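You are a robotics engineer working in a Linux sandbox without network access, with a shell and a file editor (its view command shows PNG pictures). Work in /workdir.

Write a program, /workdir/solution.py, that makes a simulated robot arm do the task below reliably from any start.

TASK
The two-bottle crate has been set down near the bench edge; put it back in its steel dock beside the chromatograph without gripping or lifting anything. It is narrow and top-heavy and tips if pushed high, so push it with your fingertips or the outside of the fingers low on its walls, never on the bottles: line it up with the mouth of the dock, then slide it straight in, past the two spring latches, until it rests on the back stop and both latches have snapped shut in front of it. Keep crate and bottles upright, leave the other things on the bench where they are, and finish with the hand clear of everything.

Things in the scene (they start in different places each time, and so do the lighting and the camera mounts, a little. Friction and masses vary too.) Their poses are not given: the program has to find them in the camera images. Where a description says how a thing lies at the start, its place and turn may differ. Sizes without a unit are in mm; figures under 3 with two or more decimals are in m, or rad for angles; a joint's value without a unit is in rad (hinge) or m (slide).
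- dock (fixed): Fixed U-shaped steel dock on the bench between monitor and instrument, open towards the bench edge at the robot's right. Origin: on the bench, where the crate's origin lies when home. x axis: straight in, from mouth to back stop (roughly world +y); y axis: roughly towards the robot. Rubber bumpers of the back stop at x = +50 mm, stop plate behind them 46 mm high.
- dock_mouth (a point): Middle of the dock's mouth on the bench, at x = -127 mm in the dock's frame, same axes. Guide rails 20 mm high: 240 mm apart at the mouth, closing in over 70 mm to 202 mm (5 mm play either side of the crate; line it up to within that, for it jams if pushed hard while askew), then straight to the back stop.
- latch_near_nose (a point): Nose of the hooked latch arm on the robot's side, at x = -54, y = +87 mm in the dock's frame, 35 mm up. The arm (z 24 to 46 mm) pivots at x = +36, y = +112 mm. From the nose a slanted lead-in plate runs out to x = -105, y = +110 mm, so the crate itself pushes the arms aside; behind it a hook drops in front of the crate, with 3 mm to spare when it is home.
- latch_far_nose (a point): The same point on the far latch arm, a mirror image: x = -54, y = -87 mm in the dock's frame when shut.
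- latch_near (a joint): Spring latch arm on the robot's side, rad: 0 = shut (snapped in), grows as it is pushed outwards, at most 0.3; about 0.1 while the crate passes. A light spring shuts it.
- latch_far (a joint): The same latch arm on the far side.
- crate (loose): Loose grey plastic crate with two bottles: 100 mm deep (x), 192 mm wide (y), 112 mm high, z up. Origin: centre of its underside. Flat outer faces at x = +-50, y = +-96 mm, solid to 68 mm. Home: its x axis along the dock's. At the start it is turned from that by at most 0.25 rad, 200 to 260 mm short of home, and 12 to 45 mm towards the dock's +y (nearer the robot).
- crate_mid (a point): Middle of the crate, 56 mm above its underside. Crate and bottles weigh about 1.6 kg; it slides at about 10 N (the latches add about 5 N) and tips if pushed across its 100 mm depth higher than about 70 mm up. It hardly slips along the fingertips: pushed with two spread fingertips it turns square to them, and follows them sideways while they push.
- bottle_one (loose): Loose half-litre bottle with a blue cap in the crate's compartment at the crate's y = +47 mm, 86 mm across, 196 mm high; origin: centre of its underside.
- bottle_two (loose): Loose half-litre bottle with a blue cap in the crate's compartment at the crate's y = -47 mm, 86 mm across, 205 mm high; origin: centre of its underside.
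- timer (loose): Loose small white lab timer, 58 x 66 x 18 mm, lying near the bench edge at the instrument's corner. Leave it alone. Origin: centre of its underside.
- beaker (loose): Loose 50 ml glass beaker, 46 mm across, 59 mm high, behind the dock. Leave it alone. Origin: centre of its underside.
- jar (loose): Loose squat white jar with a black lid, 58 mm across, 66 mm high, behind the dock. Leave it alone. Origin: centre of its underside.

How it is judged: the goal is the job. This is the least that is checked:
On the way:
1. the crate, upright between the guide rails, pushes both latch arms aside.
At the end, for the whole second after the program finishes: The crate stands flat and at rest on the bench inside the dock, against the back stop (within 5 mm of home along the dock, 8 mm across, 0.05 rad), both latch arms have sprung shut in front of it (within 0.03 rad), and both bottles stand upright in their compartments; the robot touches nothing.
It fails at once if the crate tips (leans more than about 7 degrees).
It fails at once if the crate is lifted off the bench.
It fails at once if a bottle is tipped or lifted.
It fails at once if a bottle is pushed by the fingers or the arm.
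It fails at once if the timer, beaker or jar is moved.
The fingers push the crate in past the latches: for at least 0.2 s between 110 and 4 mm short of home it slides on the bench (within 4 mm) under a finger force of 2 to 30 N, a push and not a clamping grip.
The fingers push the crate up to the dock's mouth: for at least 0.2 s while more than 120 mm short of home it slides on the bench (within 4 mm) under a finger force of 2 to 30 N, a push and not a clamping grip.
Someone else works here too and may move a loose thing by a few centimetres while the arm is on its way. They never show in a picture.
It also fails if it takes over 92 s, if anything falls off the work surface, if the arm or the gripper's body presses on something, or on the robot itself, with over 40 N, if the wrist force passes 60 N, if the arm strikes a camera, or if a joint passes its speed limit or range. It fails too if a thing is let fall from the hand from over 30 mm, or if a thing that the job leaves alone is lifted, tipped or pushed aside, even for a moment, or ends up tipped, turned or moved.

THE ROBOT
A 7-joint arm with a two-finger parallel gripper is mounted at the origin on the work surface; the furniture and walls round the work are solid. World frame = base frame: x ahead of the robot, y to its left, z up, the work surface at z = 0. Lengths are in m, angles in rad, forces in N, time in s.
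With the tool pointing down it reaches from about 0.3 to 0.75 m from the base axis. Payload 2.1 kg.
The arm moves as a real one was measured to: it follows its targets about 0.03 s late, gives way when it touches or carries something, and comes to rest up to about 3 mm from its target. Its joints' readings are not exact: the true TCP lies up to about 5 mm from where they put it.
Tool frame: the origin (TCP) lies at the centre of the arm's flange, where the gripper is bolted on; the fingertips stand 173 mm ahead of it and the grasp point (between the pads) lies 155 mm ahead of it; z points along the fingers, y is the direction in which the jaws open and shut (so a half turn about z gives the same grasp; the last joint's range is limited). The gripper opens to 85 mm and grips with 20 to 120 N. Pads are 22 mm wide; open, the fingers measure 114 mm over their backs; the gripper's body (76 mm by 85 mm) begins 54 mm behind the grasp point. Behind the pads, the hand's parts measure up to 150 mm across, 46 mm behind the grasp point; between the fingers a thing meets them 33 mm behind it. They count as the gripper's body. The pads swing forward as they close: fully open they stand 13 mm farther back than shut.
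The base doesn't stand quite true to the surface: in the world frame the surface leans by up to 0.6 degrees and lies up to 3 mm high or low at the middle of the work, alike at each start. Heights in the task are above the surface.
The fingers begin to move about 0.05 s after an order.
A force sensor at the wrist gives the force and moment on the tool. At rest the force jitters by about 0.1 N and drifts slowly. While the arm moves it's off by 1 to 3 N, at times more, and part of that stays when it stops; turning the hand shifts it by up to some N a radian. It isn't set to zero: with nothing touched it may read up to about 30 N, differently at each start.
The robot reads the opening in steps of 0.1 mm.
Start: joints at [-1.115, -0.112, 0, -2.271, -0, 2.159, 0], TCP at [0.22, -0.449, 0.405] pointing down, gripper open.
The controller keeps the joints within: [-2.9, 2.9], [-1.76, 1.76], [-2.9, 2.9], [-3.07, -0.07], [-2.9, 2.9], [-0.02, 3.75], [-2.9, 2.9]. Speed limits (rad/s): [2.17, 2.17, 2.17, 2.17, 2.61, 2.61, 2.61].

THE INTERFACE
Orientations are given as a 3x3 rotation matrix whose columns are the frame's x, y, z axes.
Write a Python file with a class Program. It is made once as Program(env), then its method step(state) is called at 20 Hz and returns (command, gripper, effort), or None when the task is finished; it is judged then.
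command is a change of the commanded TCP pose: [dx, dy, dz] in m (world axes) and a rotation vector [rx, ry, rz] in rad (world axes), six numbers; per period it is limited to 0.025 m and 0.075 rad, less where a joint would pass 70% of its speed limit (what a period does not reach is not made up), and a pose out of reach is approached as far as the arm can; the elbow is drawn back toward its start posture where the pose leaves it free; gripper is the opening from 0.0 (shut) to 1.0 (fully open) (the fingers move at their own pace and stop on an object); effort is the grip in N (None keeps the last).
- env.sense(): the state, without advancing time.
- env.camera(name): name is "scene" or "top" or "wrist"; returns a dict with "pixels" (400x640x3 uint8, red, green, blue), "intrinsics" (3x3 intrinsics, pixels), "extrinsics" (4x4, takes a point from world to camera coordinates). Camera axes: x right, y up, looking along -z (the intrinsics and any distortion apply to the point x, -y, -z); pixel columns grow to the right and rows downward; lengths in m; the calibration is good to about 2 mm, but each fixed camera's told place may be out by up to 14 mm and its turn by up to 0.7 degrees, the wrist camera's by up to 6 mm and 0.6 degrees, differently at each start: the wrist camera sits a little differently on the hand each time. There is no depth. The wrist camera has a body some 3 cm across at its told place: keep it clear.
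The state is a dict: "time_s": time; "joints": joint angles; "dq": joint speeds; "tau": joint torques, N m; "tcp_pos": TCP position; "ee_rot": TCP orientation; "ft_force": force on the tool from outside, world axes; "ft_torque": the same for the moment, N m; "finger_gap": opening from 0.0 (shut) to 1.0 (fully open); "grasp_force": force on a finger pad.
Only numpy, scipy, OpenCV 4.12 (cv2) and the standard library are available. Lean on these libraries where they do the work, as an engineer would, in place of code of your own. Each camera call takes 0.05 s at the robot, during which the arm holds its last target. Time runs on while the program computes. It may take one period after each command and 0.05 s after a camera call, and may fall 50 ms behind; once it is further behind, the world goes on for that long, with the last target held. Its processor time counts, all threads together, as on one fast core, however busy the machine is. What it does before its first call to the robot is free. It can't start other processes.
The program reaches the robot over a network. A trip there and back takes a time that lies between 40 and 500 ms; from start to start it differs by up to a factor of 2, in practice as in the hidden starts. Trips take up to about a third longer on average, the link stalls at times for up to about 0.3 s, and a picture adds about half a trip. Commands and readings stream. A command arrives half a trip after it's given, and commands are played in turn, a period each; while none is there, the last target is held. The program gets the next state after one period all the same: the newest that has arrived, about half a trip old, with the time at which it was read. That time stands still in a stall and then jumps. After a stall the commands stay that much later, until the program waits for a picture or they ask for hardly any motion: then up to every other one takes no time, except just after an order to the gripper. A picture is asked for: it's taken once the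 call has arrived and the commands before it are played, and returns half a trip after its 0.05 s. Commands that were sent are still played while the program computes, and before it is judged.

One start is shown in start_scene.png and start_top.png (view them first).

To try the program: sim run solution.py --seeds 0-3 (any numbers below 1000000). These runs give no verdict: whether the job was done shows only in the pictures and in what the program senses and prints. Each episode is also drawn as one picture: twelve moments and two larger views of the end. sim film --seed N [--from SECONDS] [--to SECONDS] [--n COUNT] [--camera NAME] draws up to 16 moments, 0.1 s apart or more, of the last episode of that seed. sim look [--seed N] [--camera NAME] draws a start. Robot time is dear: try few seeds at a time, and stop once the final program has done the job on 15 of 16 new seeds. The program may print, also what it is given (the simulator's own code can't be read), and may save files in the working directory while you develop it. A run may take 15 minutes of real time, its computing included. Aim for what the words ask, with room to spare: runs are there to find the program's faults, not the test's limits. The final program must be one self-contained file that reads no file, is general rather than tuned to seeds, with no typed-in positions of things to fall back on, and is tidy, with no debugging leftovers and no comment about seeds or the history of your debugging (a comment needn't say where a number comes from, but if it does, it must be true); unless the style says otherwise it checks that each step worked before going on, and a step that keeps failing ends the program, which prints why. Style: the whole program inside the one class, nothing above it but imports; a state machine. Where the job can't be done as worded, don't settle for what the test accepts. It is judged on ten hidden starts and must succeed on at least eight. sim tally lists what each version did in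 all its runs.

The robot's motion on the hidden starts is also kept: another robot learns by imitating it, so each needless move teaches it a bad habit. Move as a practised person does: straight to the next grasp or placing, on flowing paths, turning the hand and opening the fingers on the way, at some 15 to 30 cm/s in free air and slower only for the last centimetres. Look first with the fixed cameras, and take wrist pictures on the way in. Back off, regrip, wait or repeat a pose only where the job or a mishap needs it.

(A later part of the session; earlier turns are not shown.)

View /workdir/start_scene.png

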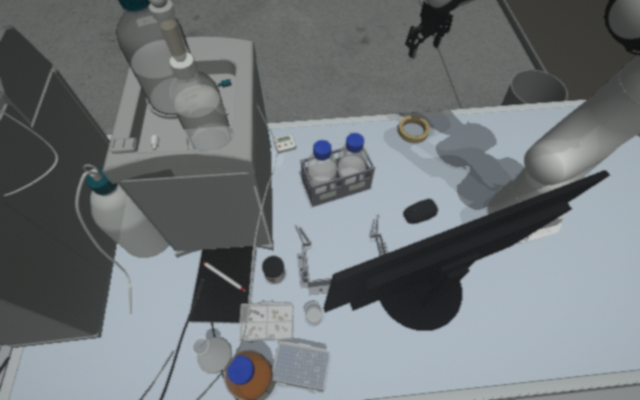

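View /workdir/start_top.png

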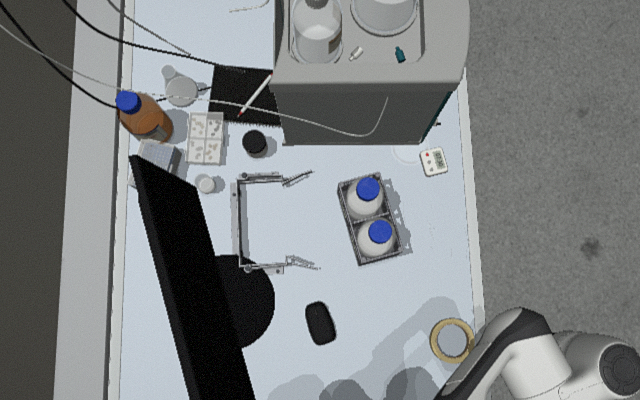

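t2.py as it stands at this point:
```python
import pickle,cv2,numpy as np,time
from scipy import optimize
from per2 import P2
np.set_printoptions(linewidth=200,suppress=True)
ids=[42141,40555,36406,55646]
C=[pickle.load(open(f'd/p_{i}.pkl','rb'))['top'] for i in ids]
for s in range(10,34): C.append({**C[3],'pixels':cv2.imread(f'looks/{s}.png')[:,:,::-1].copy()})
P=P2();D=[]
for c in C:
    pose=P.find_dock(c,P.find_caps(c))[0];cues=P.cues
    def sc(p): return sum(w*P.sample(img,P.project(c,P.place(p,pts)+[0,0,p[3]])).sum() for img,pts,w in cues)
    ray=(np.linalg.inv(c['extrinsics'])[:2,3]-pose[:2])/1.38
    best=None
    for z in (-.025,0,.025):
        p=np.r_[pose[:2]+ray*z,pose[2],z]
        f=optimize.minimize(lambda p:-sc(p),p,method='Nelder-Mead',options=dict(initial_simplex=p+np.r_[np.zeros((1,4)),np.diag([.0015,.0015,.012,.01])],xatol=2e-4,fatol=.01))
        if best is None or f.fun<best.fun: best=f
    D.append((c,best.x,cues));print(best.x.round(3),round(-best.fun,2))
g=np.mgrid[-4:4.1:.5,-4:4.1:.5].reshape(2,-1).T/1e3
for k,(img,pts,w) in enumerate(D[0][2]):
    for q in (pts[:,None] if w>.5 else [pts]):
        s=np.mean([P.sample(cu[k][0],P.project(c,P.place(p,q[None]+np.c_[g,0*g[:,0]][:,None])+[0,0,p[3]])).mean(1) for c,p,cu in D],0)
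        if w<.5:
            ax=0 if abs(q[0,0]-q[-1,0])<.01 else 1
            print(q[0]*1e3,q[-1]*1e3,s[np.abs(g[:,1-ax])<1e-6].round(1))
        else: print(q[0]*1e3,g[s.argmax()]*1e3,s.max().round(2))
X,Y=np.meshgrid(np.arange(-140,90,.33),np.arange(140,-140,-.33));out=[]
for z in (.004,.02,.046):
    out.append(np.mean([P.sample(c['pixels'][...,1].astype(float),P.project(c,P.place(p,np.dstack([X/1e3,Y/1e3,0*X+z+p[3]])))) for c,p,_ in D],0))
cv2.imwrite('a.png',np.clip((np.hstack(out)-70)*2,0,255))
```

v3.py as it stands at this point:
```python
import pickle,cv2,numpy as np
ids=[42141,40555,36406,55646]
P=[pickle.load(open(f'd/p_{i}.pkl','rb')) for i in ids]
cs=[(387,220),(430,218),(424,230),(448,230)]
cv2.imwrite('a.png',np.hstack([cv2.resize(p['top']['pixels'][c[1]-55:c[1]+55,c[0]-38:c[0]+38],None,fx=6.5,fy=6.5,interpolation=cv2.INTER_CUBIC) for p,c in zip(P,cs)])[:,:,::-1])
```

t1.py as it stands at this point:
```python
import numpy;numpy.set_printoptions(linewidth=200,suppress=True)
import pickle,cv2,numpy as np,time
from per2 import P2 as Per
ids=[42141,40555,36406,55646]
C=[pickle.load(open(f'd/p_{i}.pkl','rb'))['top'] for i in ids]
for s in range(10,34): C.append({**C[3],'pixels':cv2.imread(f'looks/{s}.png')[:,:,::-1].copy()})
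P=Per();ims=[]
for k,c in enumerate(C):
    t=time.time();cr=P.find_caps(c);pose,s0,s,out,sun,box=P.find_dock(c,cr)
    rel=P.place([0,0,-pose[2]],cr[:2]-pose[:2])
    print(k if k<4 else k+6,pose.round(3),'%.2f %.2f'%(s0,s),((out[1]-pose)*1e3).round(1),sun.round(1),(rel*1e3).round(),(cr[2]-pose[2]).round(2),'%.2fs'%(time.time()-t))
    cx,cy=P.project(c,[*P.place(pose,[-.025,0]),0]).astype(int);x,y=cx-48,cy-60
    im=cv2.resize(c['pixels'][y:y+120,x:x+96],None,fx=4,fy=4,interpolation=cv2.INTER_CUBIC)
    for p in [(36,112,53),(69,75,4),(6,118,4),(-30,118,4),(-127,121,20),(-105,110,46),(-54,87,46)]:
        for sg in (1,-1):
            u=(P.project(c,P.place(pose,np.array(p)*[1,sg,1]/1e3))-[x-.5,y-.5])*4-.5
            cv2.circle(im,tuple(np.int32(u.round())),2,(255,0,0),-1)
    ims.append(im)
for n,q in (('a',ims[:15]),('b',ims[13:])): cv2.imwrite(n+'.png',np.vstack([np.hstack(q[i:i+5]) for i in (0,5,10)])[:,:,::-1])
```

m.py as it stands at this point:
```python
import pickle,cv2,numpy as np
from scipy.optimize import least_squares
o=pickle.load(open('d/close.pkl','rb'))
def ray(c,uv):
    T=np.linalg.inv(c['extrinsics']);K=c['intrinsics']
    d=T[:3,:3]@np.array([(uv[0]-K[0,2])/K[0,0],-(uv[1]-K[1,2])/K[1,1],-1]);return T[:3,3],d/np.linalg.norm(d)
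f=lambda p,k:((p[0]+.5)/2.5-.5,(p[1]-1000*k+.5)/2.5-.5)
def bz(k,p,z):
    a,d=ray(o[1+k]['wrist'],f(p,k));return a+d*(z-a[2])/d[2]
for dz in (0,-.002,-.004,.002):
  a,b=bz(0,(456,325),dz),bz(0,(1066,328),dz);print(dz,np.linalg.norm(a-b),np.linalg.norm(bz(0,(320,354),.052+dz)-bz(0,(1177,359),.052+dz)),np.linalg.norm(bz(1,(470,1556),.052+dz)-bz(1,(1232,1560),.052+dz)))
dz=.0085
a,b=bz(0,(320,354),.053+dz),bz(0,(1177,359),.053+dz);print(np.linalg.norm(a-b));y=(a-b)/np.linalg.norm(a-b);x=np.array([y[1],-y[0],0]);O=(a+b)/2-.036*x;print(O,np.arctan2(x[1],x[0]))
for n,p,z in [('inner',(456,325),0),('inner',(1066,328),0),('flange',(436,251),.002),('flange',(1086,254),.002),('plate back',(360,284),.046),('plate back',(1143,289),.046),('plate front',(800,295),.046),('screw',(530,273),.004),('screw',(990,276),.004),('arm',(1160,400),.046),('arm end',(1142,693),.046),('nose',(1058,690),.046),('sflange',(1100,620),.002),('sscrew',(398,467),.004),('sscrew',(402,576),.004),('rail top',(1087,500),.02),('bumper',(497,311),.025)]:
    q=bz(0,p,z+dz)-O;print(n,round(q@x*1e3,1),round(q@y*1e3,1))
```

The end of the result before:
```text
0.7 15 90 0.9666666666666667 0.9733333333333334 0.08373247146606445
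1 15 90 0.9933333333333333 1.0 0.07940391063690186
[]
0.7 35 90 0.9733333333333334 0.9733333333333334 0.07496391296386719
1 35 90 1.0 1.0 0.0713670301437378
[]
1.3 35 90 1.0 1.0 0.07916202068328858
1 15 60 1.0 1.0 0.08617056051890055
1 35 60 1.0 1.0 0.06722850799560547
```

```bash
cd /workdir; cat > solution.py <<'E'
import cv2
import numpy as np
from scipy import interpolate, ndimage, optimize
from scipy.spatial.transform import Rotation


class Program:
    """Pushes the two-bottle crate into its dock with two spread fingertips.

    survey -> hover -> touch -> line_up -> slide_in -> withdraw -> verify

    The top camera says where the crate is relative to the dock; the wrist camera ties that to
    the robot's frame. A planar pose is (x, y, yaw). A hand pose is (x, y, z, heading) of the
    point midway between the fingertips' leading edges. Units: m, rad, N, s.
    """

    PERIOD = 0.05
    MAX_TRIES = 4
    TIME_LIMIT = 80.0

    # Hand
    TIP = np.array([-0.011, 0.0, 0.160])  # fingertips' leading edge in the tool frame, jaws open
    TILT = 0.70                           # lean that keeps the hand's body clear of the bottles
    PUSH_Z = 0.034
    HOVER_Z, HOVER_GAP = 0.125, 0.070
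    AIR_SPEED, PUSH_SPEED, CREEP_SPEED = 0.25, 0.08, 0.02
    TOUCH_FORCE, JAM_FORCE = 4.5, 24.0

    # Crate
    HALF = np.array([0.050, 0.096])
    CAP_Z = (0.185, 0.194)                # mid-height of the near and the far cap

    # Pushing model
    FINGER_FRICTION = 0.8
    FINGER_SPAN = 0.042                   # the line of force stays this close to the hand's middle
    DRAG_CENTRE = 0.068                   # from the pushed wall to the centre of bench friction
    DRAG_RADIUS = 0.090                   # friction moment per friction force
    MAX_OFFSET, DOCK_OFFSET = 0.032, 0.016  # hand off the wall's middle: in the open, in the dock
    CHECK_X, NARROW_X = -0.135, -0.110    # crate's x at the alignment check and where the rails close

    def __init__(self, env):
        cv2.setNumThreads(1)
        self.env = env
        self.now = None           # latest robot state
        self.stale = 0            # periods for which that state has not changed
        self.position = self.rotation = None  # commanded TCP pose
        self.force_zero = np.zeros(3)
        self.lift = 0.0           # height of the bench as the top camera sees it
        self.dock_seen = None     # dock in the top camera's version of the world
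        self.dock = None          # dock in the robot's frame
        self.crate = None         # crate in the dock's frame
        self.timer = None         # timer's corners in the dock's frame
        self.offset = 0.0         # where along the wall the hand pushes
        self.tries = {}
        self.machine = self.run()

    # ------------------------------------------------------------------ state machine

    def step(self, state):
        unchanged = self.now is not None and state["time_s"] <= self.now["time_s"]
        self.stale = self.stale + 1 if unchanged else 0
        self.now = state
        command = next(self.machine, None)
        return None if command is None else (command, 1.0, None)

    def run(self):
        """Each state yields commands and returns the next state, or None at the end."""
        self.position, self.rotation = self.now["tcp_pos"].copy(), self.now["ee_rot"].copy()
        state = self.survey
        while state is not None:
            name = state.__name__
            self.tries[name] = self.tries.get(name, 0) + 1
            if self.tries[name] > self.MAX_TRIES or self.now["time_s"] > self.TIME_LIMIT:
                yield from self.give_up(f"'{name}' keeps failing")
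                return
            state = yield from state()

    def survey(self):
        """Finds crate and dock from above and makes sure that the dock is empty."""
        top = self.env.camera("top")
        crate = self.find_caps(top)
        dock = None if crate is None else self.find_dock(top, crate)
        if dock is None:
            print("survey: the crate or the dock was not found")
            yield from self.hold(2)
            return self.survey
        self.dock_seen, self.lift = dock[:3], dock[3]
        self.dock = self.dock_seen.copy()
        if self.dock_is_blocked(top):
            return (yield from self.give_up("something that must be left alone stands in the dock"))
        self.observe(top)
        return self.hover

    def hover(self):
        """Flies to just behind the crate and measures it with the wrist camera."""
        crate = self.compose(self.dock, self.crate)
        goal = self.behind(crate, self.HOVER_GAP, self.HOVER_Z)
        start = self.hand(commanded=True)
        depth = max(self.HOVER_GAP, self.gap(crate, start))
        via = (start + goal) / 2
        via[:2] -= (depth - self.gap(crate, via)) * self.unit(crate[2])
        yield from self.glide([via, goal], self.AIR_SPEED)
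        yield from self.hold(2)
        wrist = self.env.camera("wrist")
        if not self.observe(self.env.camera("top")):
            return self.hover
        expected = self.compose(self.dock, self.crate)
        found = self.find_wall(wrist, expected)
        if found is None:
            print("hover: the wrist camera does not see the crate's wall")
            return self.hover
        self.dock[:2] += found[:2] - expected[:2]
        if self.crate[0] < self.CHECK_X - 0.015:
            _, self.offset, shortfall = self.plan()
            if shortfall > 0.003:
                return (yield from self.give_up("there is no room to steer the crate into the mouth"))
        else:
            self.offset = 0.0
        return self.touch

    def touch(self):
        """Swoops down to the wall, feels for it and checks that the crate has not been moved."""
        crate = self.compose(self.dock, self.crate)
        expected = self.crate
        yield from self.hold(1)
        self.force_zero = self.now["ft_force"].copy()
        start_gap = self.gap(crate, self.hand(commanded=True))
        path = [self.behind(crate, max(start_gap, 0.03), self.PUSH_Z), self.behind(crate, 0.012, self.PUSH_Z)]
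        clear = yield from self.glide(path, 0.15, end_speed=0.035, limit=8.0)
        if clear:
            yield from self.glide([self.behind(crate, -0.012, self.PUSH_Z)], 0.035, start_speed=0.035,
                                  end_speed=0.035, limit=self.TOUCH_FORCE)
        seen = yield from self.look()
        moved = np.abs(self.crate - expected) > [0.016, 0.008, 0.1]
        if not (clear and seen) or moved.any():
            print("touch: the crate is not where it was")
            yield from self.back_off()
            return self.hover
        return self.line_up if self.crate[0] < self.CHECK_X - 0.015 else self.slide_in

    def line_up(self):
        """Steers the crate into the mouth, square to the dock and on its centre line."""
        grip = self.grip()
        path, _, _ = self.plan(grip[1])
        ahead = path[path[:, 0] < self.CHECK_X - 0.003]
        check = [np.interp(self.CHECK_X, path[:, 0], column) for column in path.T]
        free = yield from self.push(np.vstack([ahead, check]), grip, self.PUSH_SPEED)
        seen = yield from self.look()
        if not (free and seen) or abs(self.grip()[1]) > self.DOCK_OFFSET + 0.004:
            print("line_up: setting the fingers anew")
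            yield from self.back_off()
            return self.hover
        return self.line_up if self.crate[0] < self.CHECK_X - 0.015 else self.slide_in

    def slide_in(self):
        """Takes out what is left of the misalignment and pushes home, gently at the end."""
        grip = self.grip()
        near = -0.012
        path = [self.crate]
        if self.crate[0] < self.NARROW_X - 0.005:
            path = self.plan(grip[1])[0]
        if path[-1][0] < near - 0.005:
            x = np.linspace(path[-1][0], near, 6)[1:]
            path = np.vstack([path, np.c_[x, 0 * x, 0 * x]])
            if not (yield from self.push(path, grip, self.PUSH_SPEED, self.CREEP_SPEED)):
                print("slide_in: the crate jams")
                return self.withdraw
        sliding = self.force() @ -self.unit(self.dock[2], 3)
        goal = self.hand(commanded=True)
        goal[:2] += 0.035 * self.unit(self.dock[2])
        yield from self.glide([goal], self.CREEP_SPEED, self.CREEP_SPEED, self.CREEP_SPEED,
                              limit=np.clip(sliding + 5.0, 12.0, 22.0))
        yield from self.hold(5)
        return self.withdraw

    def withdraw(self):
        yield from self.back_off()
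        return self.verify

    def verify(self):
        """Checks that the crate is home with both latches shut."""
        seen = yield from self.look()
        wrist = self.env.camera("wrist")
        if seen and (np.abs(self.crate) < [0.006, 0.008, 0.05]).all():
            print("done: the crate is home")
            return None
        print("verify: the crate is not home")
        return self.hover

    def give_up(self, reason):
        print("stopped:", reason)
        if self.hand(commanded=True)[2] < self.HOVER_Z / 2:
            yield from self.back_off()

    # ------------------------------------------------------------------ planar geometry

    @staticmethod
    def unit(angle, size=2):
        return np.array([np.cos(angle), np.sin(angle), 0.0])[:size]

    @staticmethod
    def place(pose, points):
        """Takes points from the frame of a planar pose to its parent frame."""
        points = np.array(points, float)
        c, s = np.cos(pose[2]), np.sin(pose[2])
        points[..., :2] = points[..., :2] @ np.array([[c, s], [-s, c]]) + pose[:2]
        return points

    def local(self, pose, points):
        return self.place([0, 0, -pose[2]], np.asarray(points) - pose[:2])

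    def compose(self, frame, pose):
        return np.r_[self.place(frame, pose[:2]), frame[2] + pose[2]]

    def behind(self, crate, gap, z):
        """Hand pose facing the crate's rear wall."""
        return np.r_[self.place(crate, [-self.HALF[0] - gap, self.offset]), z, crate[2]]

    def gap(self, crate, hand):
        return -self.HALF[0] - self.local(crate, hand[:2])[0]

    def grip(self):
        """Where the fingertips are in the crate's frame."""
        return self.local(self.compose(self.dock, self.crate), self.hand()[:2])

    # ------------------------------------------------------------------ motion

    def hand(self, commanded=False):
        p, r = (self.position, self.rotation) if commanded else (self.now["tcp_pos"], self.now["ee_rot"])
        return np.r_[p + r @ self.TIP, np.arctan2(-r[0, 1], r[1, 1])]

    def force(self):
        return self.now["ft_force"] - self.force_zero

    def command(self, hand, tilt):
        """The change of TCP pose that leads to a hand pose."""
        rotation = Rotation.from_euler("ZY", [hand[3], np.pi - tilt]).as_matrix()
        position = hand[:3] - rotation @ self.TIP
        change = np.r_[position - self.position, Rotation.from_matrix(rotation @ self.rotation.T).as_rotvec()]
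        self.position, self.rotation = position, rotation
        return change

    def hold(self, periods):
        for _ in range(periods):
            yield np.zeros(6)

    def follow(self, hands, speed, start_speed=0.0, end_speed=0.0, limit=np.inf):
        """Runs along closely spaced hand poses; returns False if the force passes the limit."""
        tilt = np.arccos(np.clip(-self.rotation[2, 2], -1, 1))
        hands = np.c_[hands, np.linspace(tilt, self.TILT, len(hands))]
        arc = np.r_[0, np.cumsum(np.linalg.norm(np.diff(hands, axis=0) * [1, 1, 1, 0.1, 0.2], axis=1))]
        acceleration = 0.15 + 1.8 * speed
        done, v = 0.0, start_speed
        while done < arc[-1]:
            if np.linalg.norm(self.force()) > limit:
                return False
            if self.stale > 1 and np.isfinite(limit) and end_speed == speed:
                yield np.zeros(6)
                continue
            gain = acceleration * self.PERIOD
            braking = np.sqrt(end_speed ** 2 + gain ** 2 / 4 + 2 * acceleration * (arc[-1] - done)) - gain / 2
            v = min(speed, v + gain, max(braking, end_speed, 0.005))
            done += v * self.PERIOD
            target = np.array([np.interp(done, arc, column) for column in hands.T])
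            yield self.command(target[:4], target[4])
        return True

    def glide(self, points, speed, start_speed=0.0, end_speed=0.0, limit=np.inf):
        """Follows the Bezier curve from the commanded pose by the given control points."""
        control = np.vstack([self.hand(commanded=True), *points])
        curve = interpolate.BPoly(control[:, None], [0, 1])(np.linspace(0, 1, 40))
        return (yield from self.follow(curve, speed, start_speed, end_speed, limit))

    def push(self, path, grip, speed, end_speed=0.0):
        """Moves the fingertips with a crate that follows a path in the dock's frame."""
        x = np.linspace(path[0][0], path[-1][0], 60)
        crates = [self.compose(self.dock, c) for c in interpolate.PchipInterpolator(path[:, 0], path)(x)]
        hands = np.array([[*self.place(c, grip), self.PUSH_Z, c[2]] for c in crates])
        lead = self.hand(commanded=True) - hands[0]
        hands += lead * np.clip(1 - (x - x[0]) / (0.03 if x[-1] - x[0] > 0.03 else x[-1] - x[0]), 0, 1)[:, None]
        return (yield from self.follow(hands, speed, 0.0, end_speed, self.JAM_FORCE))

    def back_off(self):
        """Draws the fingers straight back from the wall and up."""
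        back = self.hand(commanded=True)
        back[:2] -= self.HOVER_GAP * self.unit(back[3])
        up = np.r_[back[:2], self.HOVER_Z, back[3]]
        yield from self.glide([back, up], 0.18)

    # ------------------------------------------------------------------ push planning

    def plan(self, offset=None):
        """Crate path to the narrow part of the dock that both fingers can drive without slipping.

        Returns the path, the hand's offset along the wall (chosen here unless given) and the
        amount by which the path falls short of its limits and clearances.
        """
        n = 8
        start = self.crate
        xs = np.linspace(start[0], self.NARROW_X, n + 1)
        tips = np.array([[-0.127, 0.121], [-0.127, -0.121]])
        front = self.HALF * [[1, 1], [1, -1]]
        timer = np.zeros((0, 2)) if self.timer is None else self.timer
        posts = np.vstack([tips, timer])
        margins = np.r_[[0.006] * 2, [0.008] * len(timer)]
        fine = np.arange(1, 2 * n + 1) / 2

        def unpack(v):
            path = np.c_[xs, np.r_[start[1], v[:n - 1], 0], np.r_[start[2], v[n - 1:-1] * 10, 0]]
            return path, v[-1] if offset is None else offset

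        def residuals(v):
            path, e = unpack(v)
            dx, dy, turn = np.diff(path, axis=0).T
            yaw = path[:-1, 2] + turn / 2
            forward, aside = dx * np.cos(yaw) + dy * np.sin(yaw), dy * np.cos(yaw) - dx * np.sin(yaw)
            moment = self.DRAG_RADIUS ** 2 * turn + self.DRAG_CENTRE * aside + e * forward
            x, y, yaw = (np.interp(fine, np.arange(n + 1), column)[:, None] for column in path.T)
            c, s = np.cos(yaw), np.sin(yaw)
            px, py = posts[:, 0] - x, posts[:, 1] - y
            post_gap = np.maximum(abs(px * c + py * s) - self.HALF[0], abs(py * c - px * s) - self.HALF[1])
            cx, cy = x + front[:, 0] * c - front[:, 1] * s, y + front[:, 0] * s + front[:, 1] * c
            rail_gap = np.maximum(-0.127 - cx, np.interp(cx, [-0.127, -0.057], [0.120, 0.101]) - abs(cy))
            excess = np.r_[abs(aside) - self.FINGER_FRICTION * forward,
                           (abs(moment) - self.FINGER_SPAN * forward) / self.DRAG_CENTRE,
                           (margins - post_gap).ravel(), (0.005 - rail_gap).ravel(),
                           abs(v[-1]) - self.MAX_OFFSET].clip(0)
            late = np.clip((xs - self.CHECK_X + 0.015) / 0.015, 0, 1)
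            wishes = np.r_[0.1 * aside, 0.01 * turn, 0.15 * late * path[:, 1], 0.02 * late * path[:, 2],
                           0.02 * v[-1], 0.5 * max(abs(v[-1]) - self.DOCK_OFFSET + 0.004, 0)]
            return excess, wishes

        guess = np.r_[np.linspace(start[1], 0, n + 1)[1:-1], np.linspace(start[2] / 10, 0, n + 1)[1:-1], 0]
        fit = optimize.least_squares(lambda v: np.r_[3 * (r := residuals(v))[0], r[1]] * 1e3, guess,
                                     x_scale=0.01, max_nfev=20, ftol=1e-3)
        return *unpack(fit.x), residuals(fit.x)[0].max()

    # ------------------------------------------------------------------ vision

    @staticmethod
    def project(camera, points):
        p = np.asarray(points) @ camera["extrinsics"][:3, :3].T + camera["extrinsics"][:3, 3]
        p = (p * [1, -1, -1]) @ camera["intrinsics"].T
        return p[..., :2] / p[..., 2:]

    @staticmethod
    def unproject(camera, pixels, z):
        mount = np.linalg.inv(camera["extrinsics"])
        ray = np.insert(np.asarray(pixels, float), 2, 1, axis=-1) @ np.linalg.inv(camera["intrinsics"]).T
        ray = (ray * [1, -1, -1]) @ mount[:3, :3].T
        return (mount[:3, 3] + ray * (z - mount[2, 3]) / ray[..., 2:])[..., :2]

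    @staticmethod
    def sample(image, pixels):
        return ndimage.map_coordinates(image, [pixels[..., 1], pixels[..., 0]], order=1, mode="nearest")

    @staticmethod
    def log_grey(camera):
        return np.log(cv2.cvtColor(camera["pixels"], cv2.COLOR_RGB2GRAY).astype(np.float32) + 30)

    @staticmethod
    def climb(score, start, steps):
        """Local maximum of a score: the place and the value."""
        simplex = start + np.vstack([np.zeros(len(steps)), np.diag(steps)])
        fit = optimize.minimize(lambda p: -score(p), start, method="Nelder-Mead",
                                options=dict(initial_simplex=simplex, xatol=5e-4, fatol=1e-3, maxfev=160))
        return fit.x, -fit.fun

    def look(self):
        """Takes a top picture and waits for a robot state that is as new as it."""
        seen = self.observe(self.env.camera("top"))
        yield from self.hold(1)
        return seen

    def observe(self, top):
        """Updates crate and timer from a top picture; False if the crate is not in it."""
        crate = self.find_caps(top)
        if crate is None:
            print("the bottle caps are not in sight")
            return False
        self.crate = np.r_[self.local(self.dock_seen, crate[:2]), crate[2] - self.dock_seen[2]]
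        timer = self.find_timer(top, crate)
        if timer is not None:
            self.timer = self.local(self.dock_seen, timer)
        return True

    def find_caps(self, top):
        """Crate pose from the pair of blue caps."""
        rgb = top["pixels"].astype(np.float32)
        blue = (rgb[..., 2] - np.maximum(rgb[..., 0], rgb[..., 1])) / (rgb[..., 2] + 10)
        _, _, stats, centres = cv2.connectedComponentsWithStats(np.uint8(blue > 0.25))
        area = stats[:, cv2.CC_STAT_AREA]
        caps = centres[(area > 330) & (area < 700)]
        for near in self.unproject(top, caps, self.CAP_Z[0] + self.lift):
            for far in self.unproject(top, caps, self.CAP_Z[1] + self.lift):
                d = far - near
                if abs(np.linalg.norm(d) - 0.094) < 0.012 and d[0] > 0:
                    return np.r_[(near + far) / 2, np.arctan2(d[0], -d[1])]
        return None

    def find_dock(self, top, crate):
        """Dock pose and bench height, from its dark pins and screws and its thin plates."""
        grey = self.log_grey(top)

        def curvature(sigma):
            g = cv2.GaussianBlur(grey, (0, 0), sigma)
            return [cv2.Sobel(g, cv2.CV_32F, *order, ksize=1) * k for order, k in (((2, 0), 1), ((1, 1), 0.25), ((0, 2), 1))]

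        def spots(sigma):
            uu, uv, vv = curvature(sigma)
            return np.tanh(((uu + vv) / 2 - 1.3 * np.hypot((uu - vv) / 2, uv)).clip(0) * sigma ** 2 / 0.08)

        def line(a, b):
            return np.linspace(a, b, 2 + int(np.linalg.norm(np.subtract(a, b)) / 8))

        across, _, along = (np.tanh(c / 0.2) for c in curvature(0.6))
        cues = [  # feature image, weight, points in the dock's frame in mm
            (spots(1.7), 1.5, [(35.5, 112, 53), (35.5, -112, 53)]),
            (spots(1.1), 1.0, [(69, 75, 4), (69, -75, 4), (6, 120, 4), (-30, 120, 4)]),
            (across, -0.12, np.r_[line((55, -104, 46), (55, 104, 46)), line((-54, 90, 46), (-54, 106, 46)),
                                  line((-54, -90, 46), (-54, -106, 46))]),
            (along, -0.08, np.r_[line((20, -112, 46), (-52, -109, 46)), line((-57, -88.5, 46), (-105, -110, 46))]),
            (along, 0.12, np.r_[line((-66, 106, 10), (-125, 122, 10)), line((-60, 91.5, 35), (-103, 111, 35)),
                                line((45, -101, 10), (-50, -101, 10)), line((-57, -87, 35), (-103, -107.5, 35))])]
        cues = [(image, weight, np.array(points) / 1e3) for image, weight, points in cues]

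        reach = 28
        padded = [np.pad(cv2.dilate(weight * image, np.ones((2, 2))), 100) for image, weight, _ in cues]
        candidates = []
        for yaw in crate[2] + np.arange(-0.33, 0.331, 0.015):
            pose = np.r_[self.place([*crate[:2], yaw], [0.23, -0.03]), yaw]
            votes = np.zeros((2 * reach + 1, 2 * reach + 1), np.float32)
            for image, (_, _, points) in zip(padded, cues):
                for u, v in np.int32(self.project(top, self.place(pose, points)) + 101):
                    votes += image[v - reach:v + reach + 1, u - reach:u + reach + 1]
            _, vote, _, at = cv2.minMaxLoc(votes)
            candidates.append((vote, yaw, *(self.project(top, [*pose[:2], 0.03]) + at - reach)))
        _, yaw, u, v = max(candidates)

        def pose_of(p):
            return np.r_[self.unproject(top, [u + 400 * p[0], v + 400 * p[1]], 0.03 + p[3]), p[2:]]

        def score(p):
            pose = pose_of(p)
            return sum(weight * self.sample(image, self.project(top, self.place(pose, points) + [0, 0, pose[3]])).sum()
                       for image, weight, points in cues)

        fit, value = self.climb(score, np.array([0, 0, yaw, 0]), [0.0015, 0.0015, 0.012, 0.02])
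        self.dock_score = value
        return pose_of(fit) if value > 5.0 else None

    def dock_is_blocked(self, top):
        """Whether a round thing, the beaker or the jar, stands where the crate has to go."""
        smooth = cv2.GaussianBlur(np.log(top["pixels"].astype(np.float32) + 30), (0, 0), 0.7)
        grid = np.mgrid[-0.11:0.036:0.002, -0.082:0.083:0.002, 0.04:0.041].reshape(3, -1).T
        centres = np.int32(self.project(top, self.place(self.dock_seen, grid)) + 0.5)
        metre = top["intrinsics"][0, 0] / (np.linalg.inv(top["extrinsics"])[2, 3] - 0.04)
        rays = np.array([self.unit(a) for a in np.arange(20) * np.pi / 10])
        best = 0.0
        for radius in (0.018, 0.021, 0.029):
            inner, outer = (centres[:, None] + np.int32(np.round(rays * (radius * metre + d))) for d in (-1.5, 1.5))
            step = smooth[inner[..., 1], inner[..., 0]] - smooth[outer[..., 1], outer[..., 0]]
            best = max(best, np.sort(np.abs(step).max(-1), axis=1)[:, 2].max())
        self.block_score = best
        return best > 0.5

    def find_timer(self, top, crate):
        """Points on the timer's outline, from its red button and its dark display."""
        rgb = top["pixels"].astype(np.float32)
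        red = (rgb[..., 0] - np.maximum(rgb[..., 1], rgb[..., 2])) / (rgb[..., 0] + 10)
        _, _, stats, centres = cv2.connectedComponentsWithStats(np.uint8(red > 0.3))
        z = 0.018 + self.lift
        buttons = self.unproject(top, centres[1:][stats[1:, cv2.CC_STAT_AREA] > 2], z)
        buttons = buttons[np.linalg.norm(buttons - crate[:2], axis=1) < 0.23]
        grey = self.log_grey(top)
        display = np.mgrid[-0.036:0.001:0.006, -0.028:-0.015:0.006, z:z + 0.001].reshape(3, -1).T
        border = np.array([(x, y, z) for x in (-0.036, -0.026, -0.009) for y in (-0.009, 0.008)])
        poses = [(*button, yaw) for button in buttons for yaw in np.arange(0, 2 * np.pi, 0.1)]
        if not poses:
            return None
        display, border = (self.sample(grey, self.project(top, [self.place(p, points) for p in poses]))
                           for points in (display, border))
        contrast = border.mean(1) - np.percentile(display, 75, axis=1)
        corners = np.array([(0.014, 0.017), (-0.052, 0.017), (-0.052, -0.041), (0.014, -0.041)])
        outline = np.vstack([corners, (corners + np.roll(corners, 1, axis=0)) / 2])
        return self.place(poses[contrast.argmax()], outline) if contrast.max() > 0.08 else None

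    def find_wall(self, wrist, expected):
        """Crate pose and bench height, from the outline and the two pale labels of its rear wall."""
        edges = [((-90, 0), (90, 0), (0, -1), 12)]  # (y, z) in mm: from, to, way to the brighter side; samples
        for s in (1, -1):
            edges += [((96 * s, 8), (96 * s, 108), (s, 0), 8),
                      ((21 * s, 28), (21 * s, 48), (s, 0), 4), ((73 * s, 28), (73 * s, 48), (-s, 0), 4),
                      ((26 * s, 23.5), (68 * s, 23.5), (0, 1), 5), ((26 * s, 52.5), (68 * s, 52.5), (0, -1), 5),
                      ((10 * s, 99.5), (35 * s, 99.5), (0, -1), 3)]
        points = np.insert(np.vstack([np.linspace(a, b, n) for a, b, _, n in edges]) / 1e3, 0, -self.HALF[0], axis=1)
        normals = np.insert(np.vstack([[way] * n for _, _, way, n in edges]), 0, 0, axis=1) / 1e3
        tangents = np.cross(normals, [1, 0, 0])
        here, bright, further = (self.project(wrist, self.place(expected, points + d)) for d in (0, normals, tangents))
        across = (further - here)[:, ::-1] * [1, -1]
        across *= (np.sign((across * (bright - here)).sum(1)) / np.linalg.norm(across, axis=1))[:, None]
        grey = self.log_grey(wrist)

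        def contrast(world, width):
            pixels = self.project(wrist, world)
            step = self.sample(grey, pixels + width * across) - self.sample(grey, pixels - width * across)
            return np.tanh(step / 0.3).mean(-1)

        shifts = np.mgrid[-0.04:0.041:0.0025, -0.04:0.041:0.0025, -0.008:0.009:0.008].reshape(3, -1).T
        shift = shifts[contrast(self.place(expected, points) + shifts[:, None], 2.5).argmax()]
        pose = np.r_[expected[:2] + shift[:2], expected[2], shift[2]]
        pose, value = self.climb(lambda p: contrast(self.place(p, points) + [0, 0, p[3]], 1.0),
                                 pose, [0.002, 0.002, 0.015, 0.003])
        self.wall_score = value
        return pose if value > 0.3 else None
E
cat > t3.py <<'E'
import pickle,cv2,numpy as np,time,glob
from solution import Program
np.set_printoptions(linewidth=200,suppress=True)
ids=[42141,40555,36406,55646]
C=[pickle.load(open(f'd/p_{i}.pkl','rb'))['top'] for i in ids]
for s in range(10,34): C.append({**C[3],'pixels':cv2.imread(f'looks/{s}.png')[:,:,::-1].copy()})
ims=[]
for k,c in enumerate(C):
    P=Program(None);T=[time.process_time()];d=P.find_dock(c,P.find_caps(c));T+=[time.process_time()];P.dock_seen,P.lift=d[:3],d[3];b=P.dock_is_blocked(c);T+=[time.process_time()];P.observe(c);T+=[time.process_time()];path,e,sh=P.plan();T+=[time.process_time()]
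    print(k if k<4 else k+6,d.round(3),'%.1f'%P.dock_score,'blk %.3f'%P.block_score,P.crate.round(3),'e %.1f short %.1f'%(e*1e3,sh*1e3),path[-3].round(3),np.diff(T).round(2))
    im=cv2.resize(c['pixels'][120:310,220:480],None,fx=1.5,fy=1.5)
    px=lambda p,z:np.int32((P.project(c,np.c_[P.place(d,p),np.full(len(p),z+d[3])])-[219.5,119.5])*1.5)
    if P.timer is not None: cv2.polylines(im,[px(P.timer[:4],.018)],True,(255,0,0))
    for q in path[::2]: cv2.polylines(im,[px(P.place(q,P.HALF*[[1,1],[1,-1],[-1,-1],[-1,1]]),0)],True,(0,160,0))
    ims.append(im)
ims+=[0*im]*2
cv2.imwrite('a.png',np.vstack([np.hstack(ims[i:i+5]) for i in range(0,30,5)])[:,:,::-1])
o=pickle.load(open('d/close.pkl','rb'));P=Program(None);cr=P.find_caps(o[6]['top'])
for k in (5,6,7):
    t=time.process_time();print(cr,P.find_wall(o[k]['wrist'],cr),P.wall_score,time.process_time()-t)
E
OMP_NUM_THREADS=1 python3 t3.py
```

View /workdir/a.png

```text
0 [0.53  0.069 1.591 0.005] 11.1 blk 0.007 [-0.243  0.023 -0.135] e 0.0 short 0.0 [-0.143  0.002 -0.019] [0.24 0.1  0.04 0.04]
1 [ 0.521 -0.07   1.476 -0.002] 9.6 blk 0.011 [-0.223  0.029  0.226] e 8.2 short 0.0 [-0.138  0.004  0.014] [0.27 0.08 0.03 0.1 ]
2 [ 0.542 -0.029  1.436  0.012] 11.3 blk 0.009 [-0.246  0.033 -0.173] e 0.0 short 0.0 [-0.144  0.003 -0.028] [0.18 0.09 0.03 0.02]
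3 [ 0.538 -0.093  1.481  0.01 ] 11.1 blk 0.007 [-0.249  0.038 -0.096] e 0.0 short 0.0 [-0.145  0.004 -0.027] [0.18 0.08 0.03 0.03]
10 [ 0.524 -0.017  1.443 -0.007] 10.4 blk 0.005 [-0.259  0.024 -0.237] e 0.0 short 0.0 [-0.147  0.002 -0.041] [0.2  0.11 0.03 0.03]
11 [ 0.513 -0.016  1.44   0.027] 11.1 blk 0.041 [-0.204  0.023  0.011] e 0.0 short 0.0 [-0.134  0.001 -0.002] [0.2  0.09 0.03 0.02]
12 [ 0.533 -0.058  1.614 -0.006] 12.3 blk 0.005 [-0.223  0.023  0.105] e 0.0 short 0.0 [-0.138  0.002 -0.   ] [0.22 0.1  0.04 0.02]
13 [0.528 0.03  1.425 0.026] 11.1 blk 0.007 [-0.204  0.043  0.16 ] e 18.3 short 1.7 [-0.134  0.005  0.11 ] [0.23 0.11 0.03 0.08]
14 [0.515 0.014 1.573 0.022] 12.6 blk 0.005 [-0.227  0.019 -0.13 ] e 0.0 short 0.0 [-0.139  0.001 -0.01 ] [0.24 0.11 0.04 0.03]
15 [ 0.53  -0.077  1.468  0.031] 10.9 blk 0.004 [-0.226  0.007  0.16 ] e 0.0 short 0.0 [-0.139  0.001  0.005] [0.2  0.1  0.03 0.02]
16 [ 0.544 -0.08   1.669 -0.004] 11.4 blk 0.006 [-0.26   0.034  0.106] e 0.0 short 0.0 [-0.148  0.006 -0.014] [0.2  0.1  0.03 0.02]
17 [0.529 0.108 1.638 0.036] 10.1 blk 0.079 [-0.23   0.012 -0.023] e 0.0 short 0.0 [-0.14   0.001 -0.004] [0.2  0.1  0.03 0.02]
18 [ 0.554 -0.051  1.592 -0.011] 11.6 blk 0.008 [-0.233  0.008  0.125] e 0.0 short 0.0 [-0.141  0.001  0.004] [0.19 0.1  0.03 0.02]
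19 [ 0.525 -0.028  1.58  -0.012] 11.1 blk 0.007 [-0.23   0.023  0.01 ] e 0.0 short 0.0 [-0.14   0.002 -0.005] [0.19 0.1  0.03 0.02]
20 [ 0.528 -0.03   1.727  0.007] 9.8 blk 0.024 [-0.223  0.025 -0.106] e 0.0 short 0.0 [-0.138  0.001 -0.009] [0.18 0.1  0.03 0.02]
21 [ 0.505  0.08   1.416 -0.002] 8.8 blk 0.125 [-0.205  0.028  0.089] e 0.7 short 0.0 [-0.134  0.003  0.004] [0.18 0.1  0.03 0.11]
22 [ 0.519 -0.     1.646 -0.003] 12.3 blk 0.007 [-0.259  0.026 -0.22 ] e 0.0 short 0.0 [-0.147  0.002 -0.04 ] [0.18 0.1  0.03 0.02]
23 [0.539 0.031 1.669 0.009] 10.9 blk 0.018 [-0.236  0.035  0.144] e 4.4 short 0.0 [-0.141  0.004 -0.002] [0.19 0.1  0.03 0.06]
24 [ 0.541 -0.074  1.434  0.025] 12.1 blk 0.007 [-0.217  0.037 -0.043] e 0.0 short 0.0 [-0.137  0.002 -0.003] [0.19 0.1  0.03 0.11]
25 [ 0.529 -0.034  1.63   0.005] 10.2 blk 0.054 [-0.258  0.017  0.208] e -0.8 short 13.0 [-0.147  0.009  0.093] [0.19 0.1  0.03 0.12]
26 [ 0.531 -0.102  1.466  0.002] 10.1 blk 0.007 [-0.229  0.012 -0.074] e 0.0 short 0.0 [-0.14   0.001 -0.006] [0.19 0.1  0.03 0.02]
27 [ 0.526  0.072  1.496 -0.002] 10.8 blk 0.009 [-0.211  0.029 -0.161] e 0.0 short 0.0 [-0.135  0.001 -0.008] [0.2  0.1  0.03 0.02]
28 [0.543 0.073 1.43  0.023] 12.4 blk 0.013 [-0.212  0.018  0.105] e 0.0 short 0.0 [-0.135  0.001  0.001] [0.19 0.11 0.04 0.02]
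29 [ 0.51  -0.052  1.523  0.004] 10.9 blk 0.006 [-0.262  0.014  0.065] e 0.0 short 0.0 [-0.148  0.003 -0.004] [0.19 0.11 0.03 0.02]
30 [ 0.538  0.009  1.424 -0.008] 11.4 blk 0.017 [-0.24   0.025  0.078] e 0.0 short 0.0 [-0.142  0.003 -0.004] [0.22 0.09 0.03 0.02]
31 [0.542 0.042 1.529 0.002] 11.6 blk 0.010 [-0.262  0.036  0.242] e 6.0 short 0.0 [-0.148  0.008 -0.001] [0.2  0.09 0.03 0.03]
32 [0.529 0.031 1.673 0.008] 11.8 blk 0.007 [-0.258  0.038  0.06 ] e 0.0 short 0.0 [-0.147  0.006 -0.021] [0.18 0.09 0.02 0.02]
33 [0.477 0.103 1.519 0.009] 8.6 blk 0.100 [-0.255  0.02   0.203] e 0.0 short 0.0 [-0.146  0.004  0.006] [0.19 0.1  0.01 0.02]
[ 0.47931917 -0.33951478  1.38359525] [ 0.47886737 -0.32477217  1.38391822  0.00360479] 0.7568477392196655 0.1316367500000002
[ 0.47931917 -0.33951478  1.38359525] [ 0.47863168 -0.32508755  1.38283375  0.00651236] 0.8448785543441772 0.18355755500000015
[ 0.47931917 -0.33951478  1.38359525] [ 0.47833458 -0.32560937  1.38037323  0.00866371] 0.7306971549987793 0.19191110500000086
```

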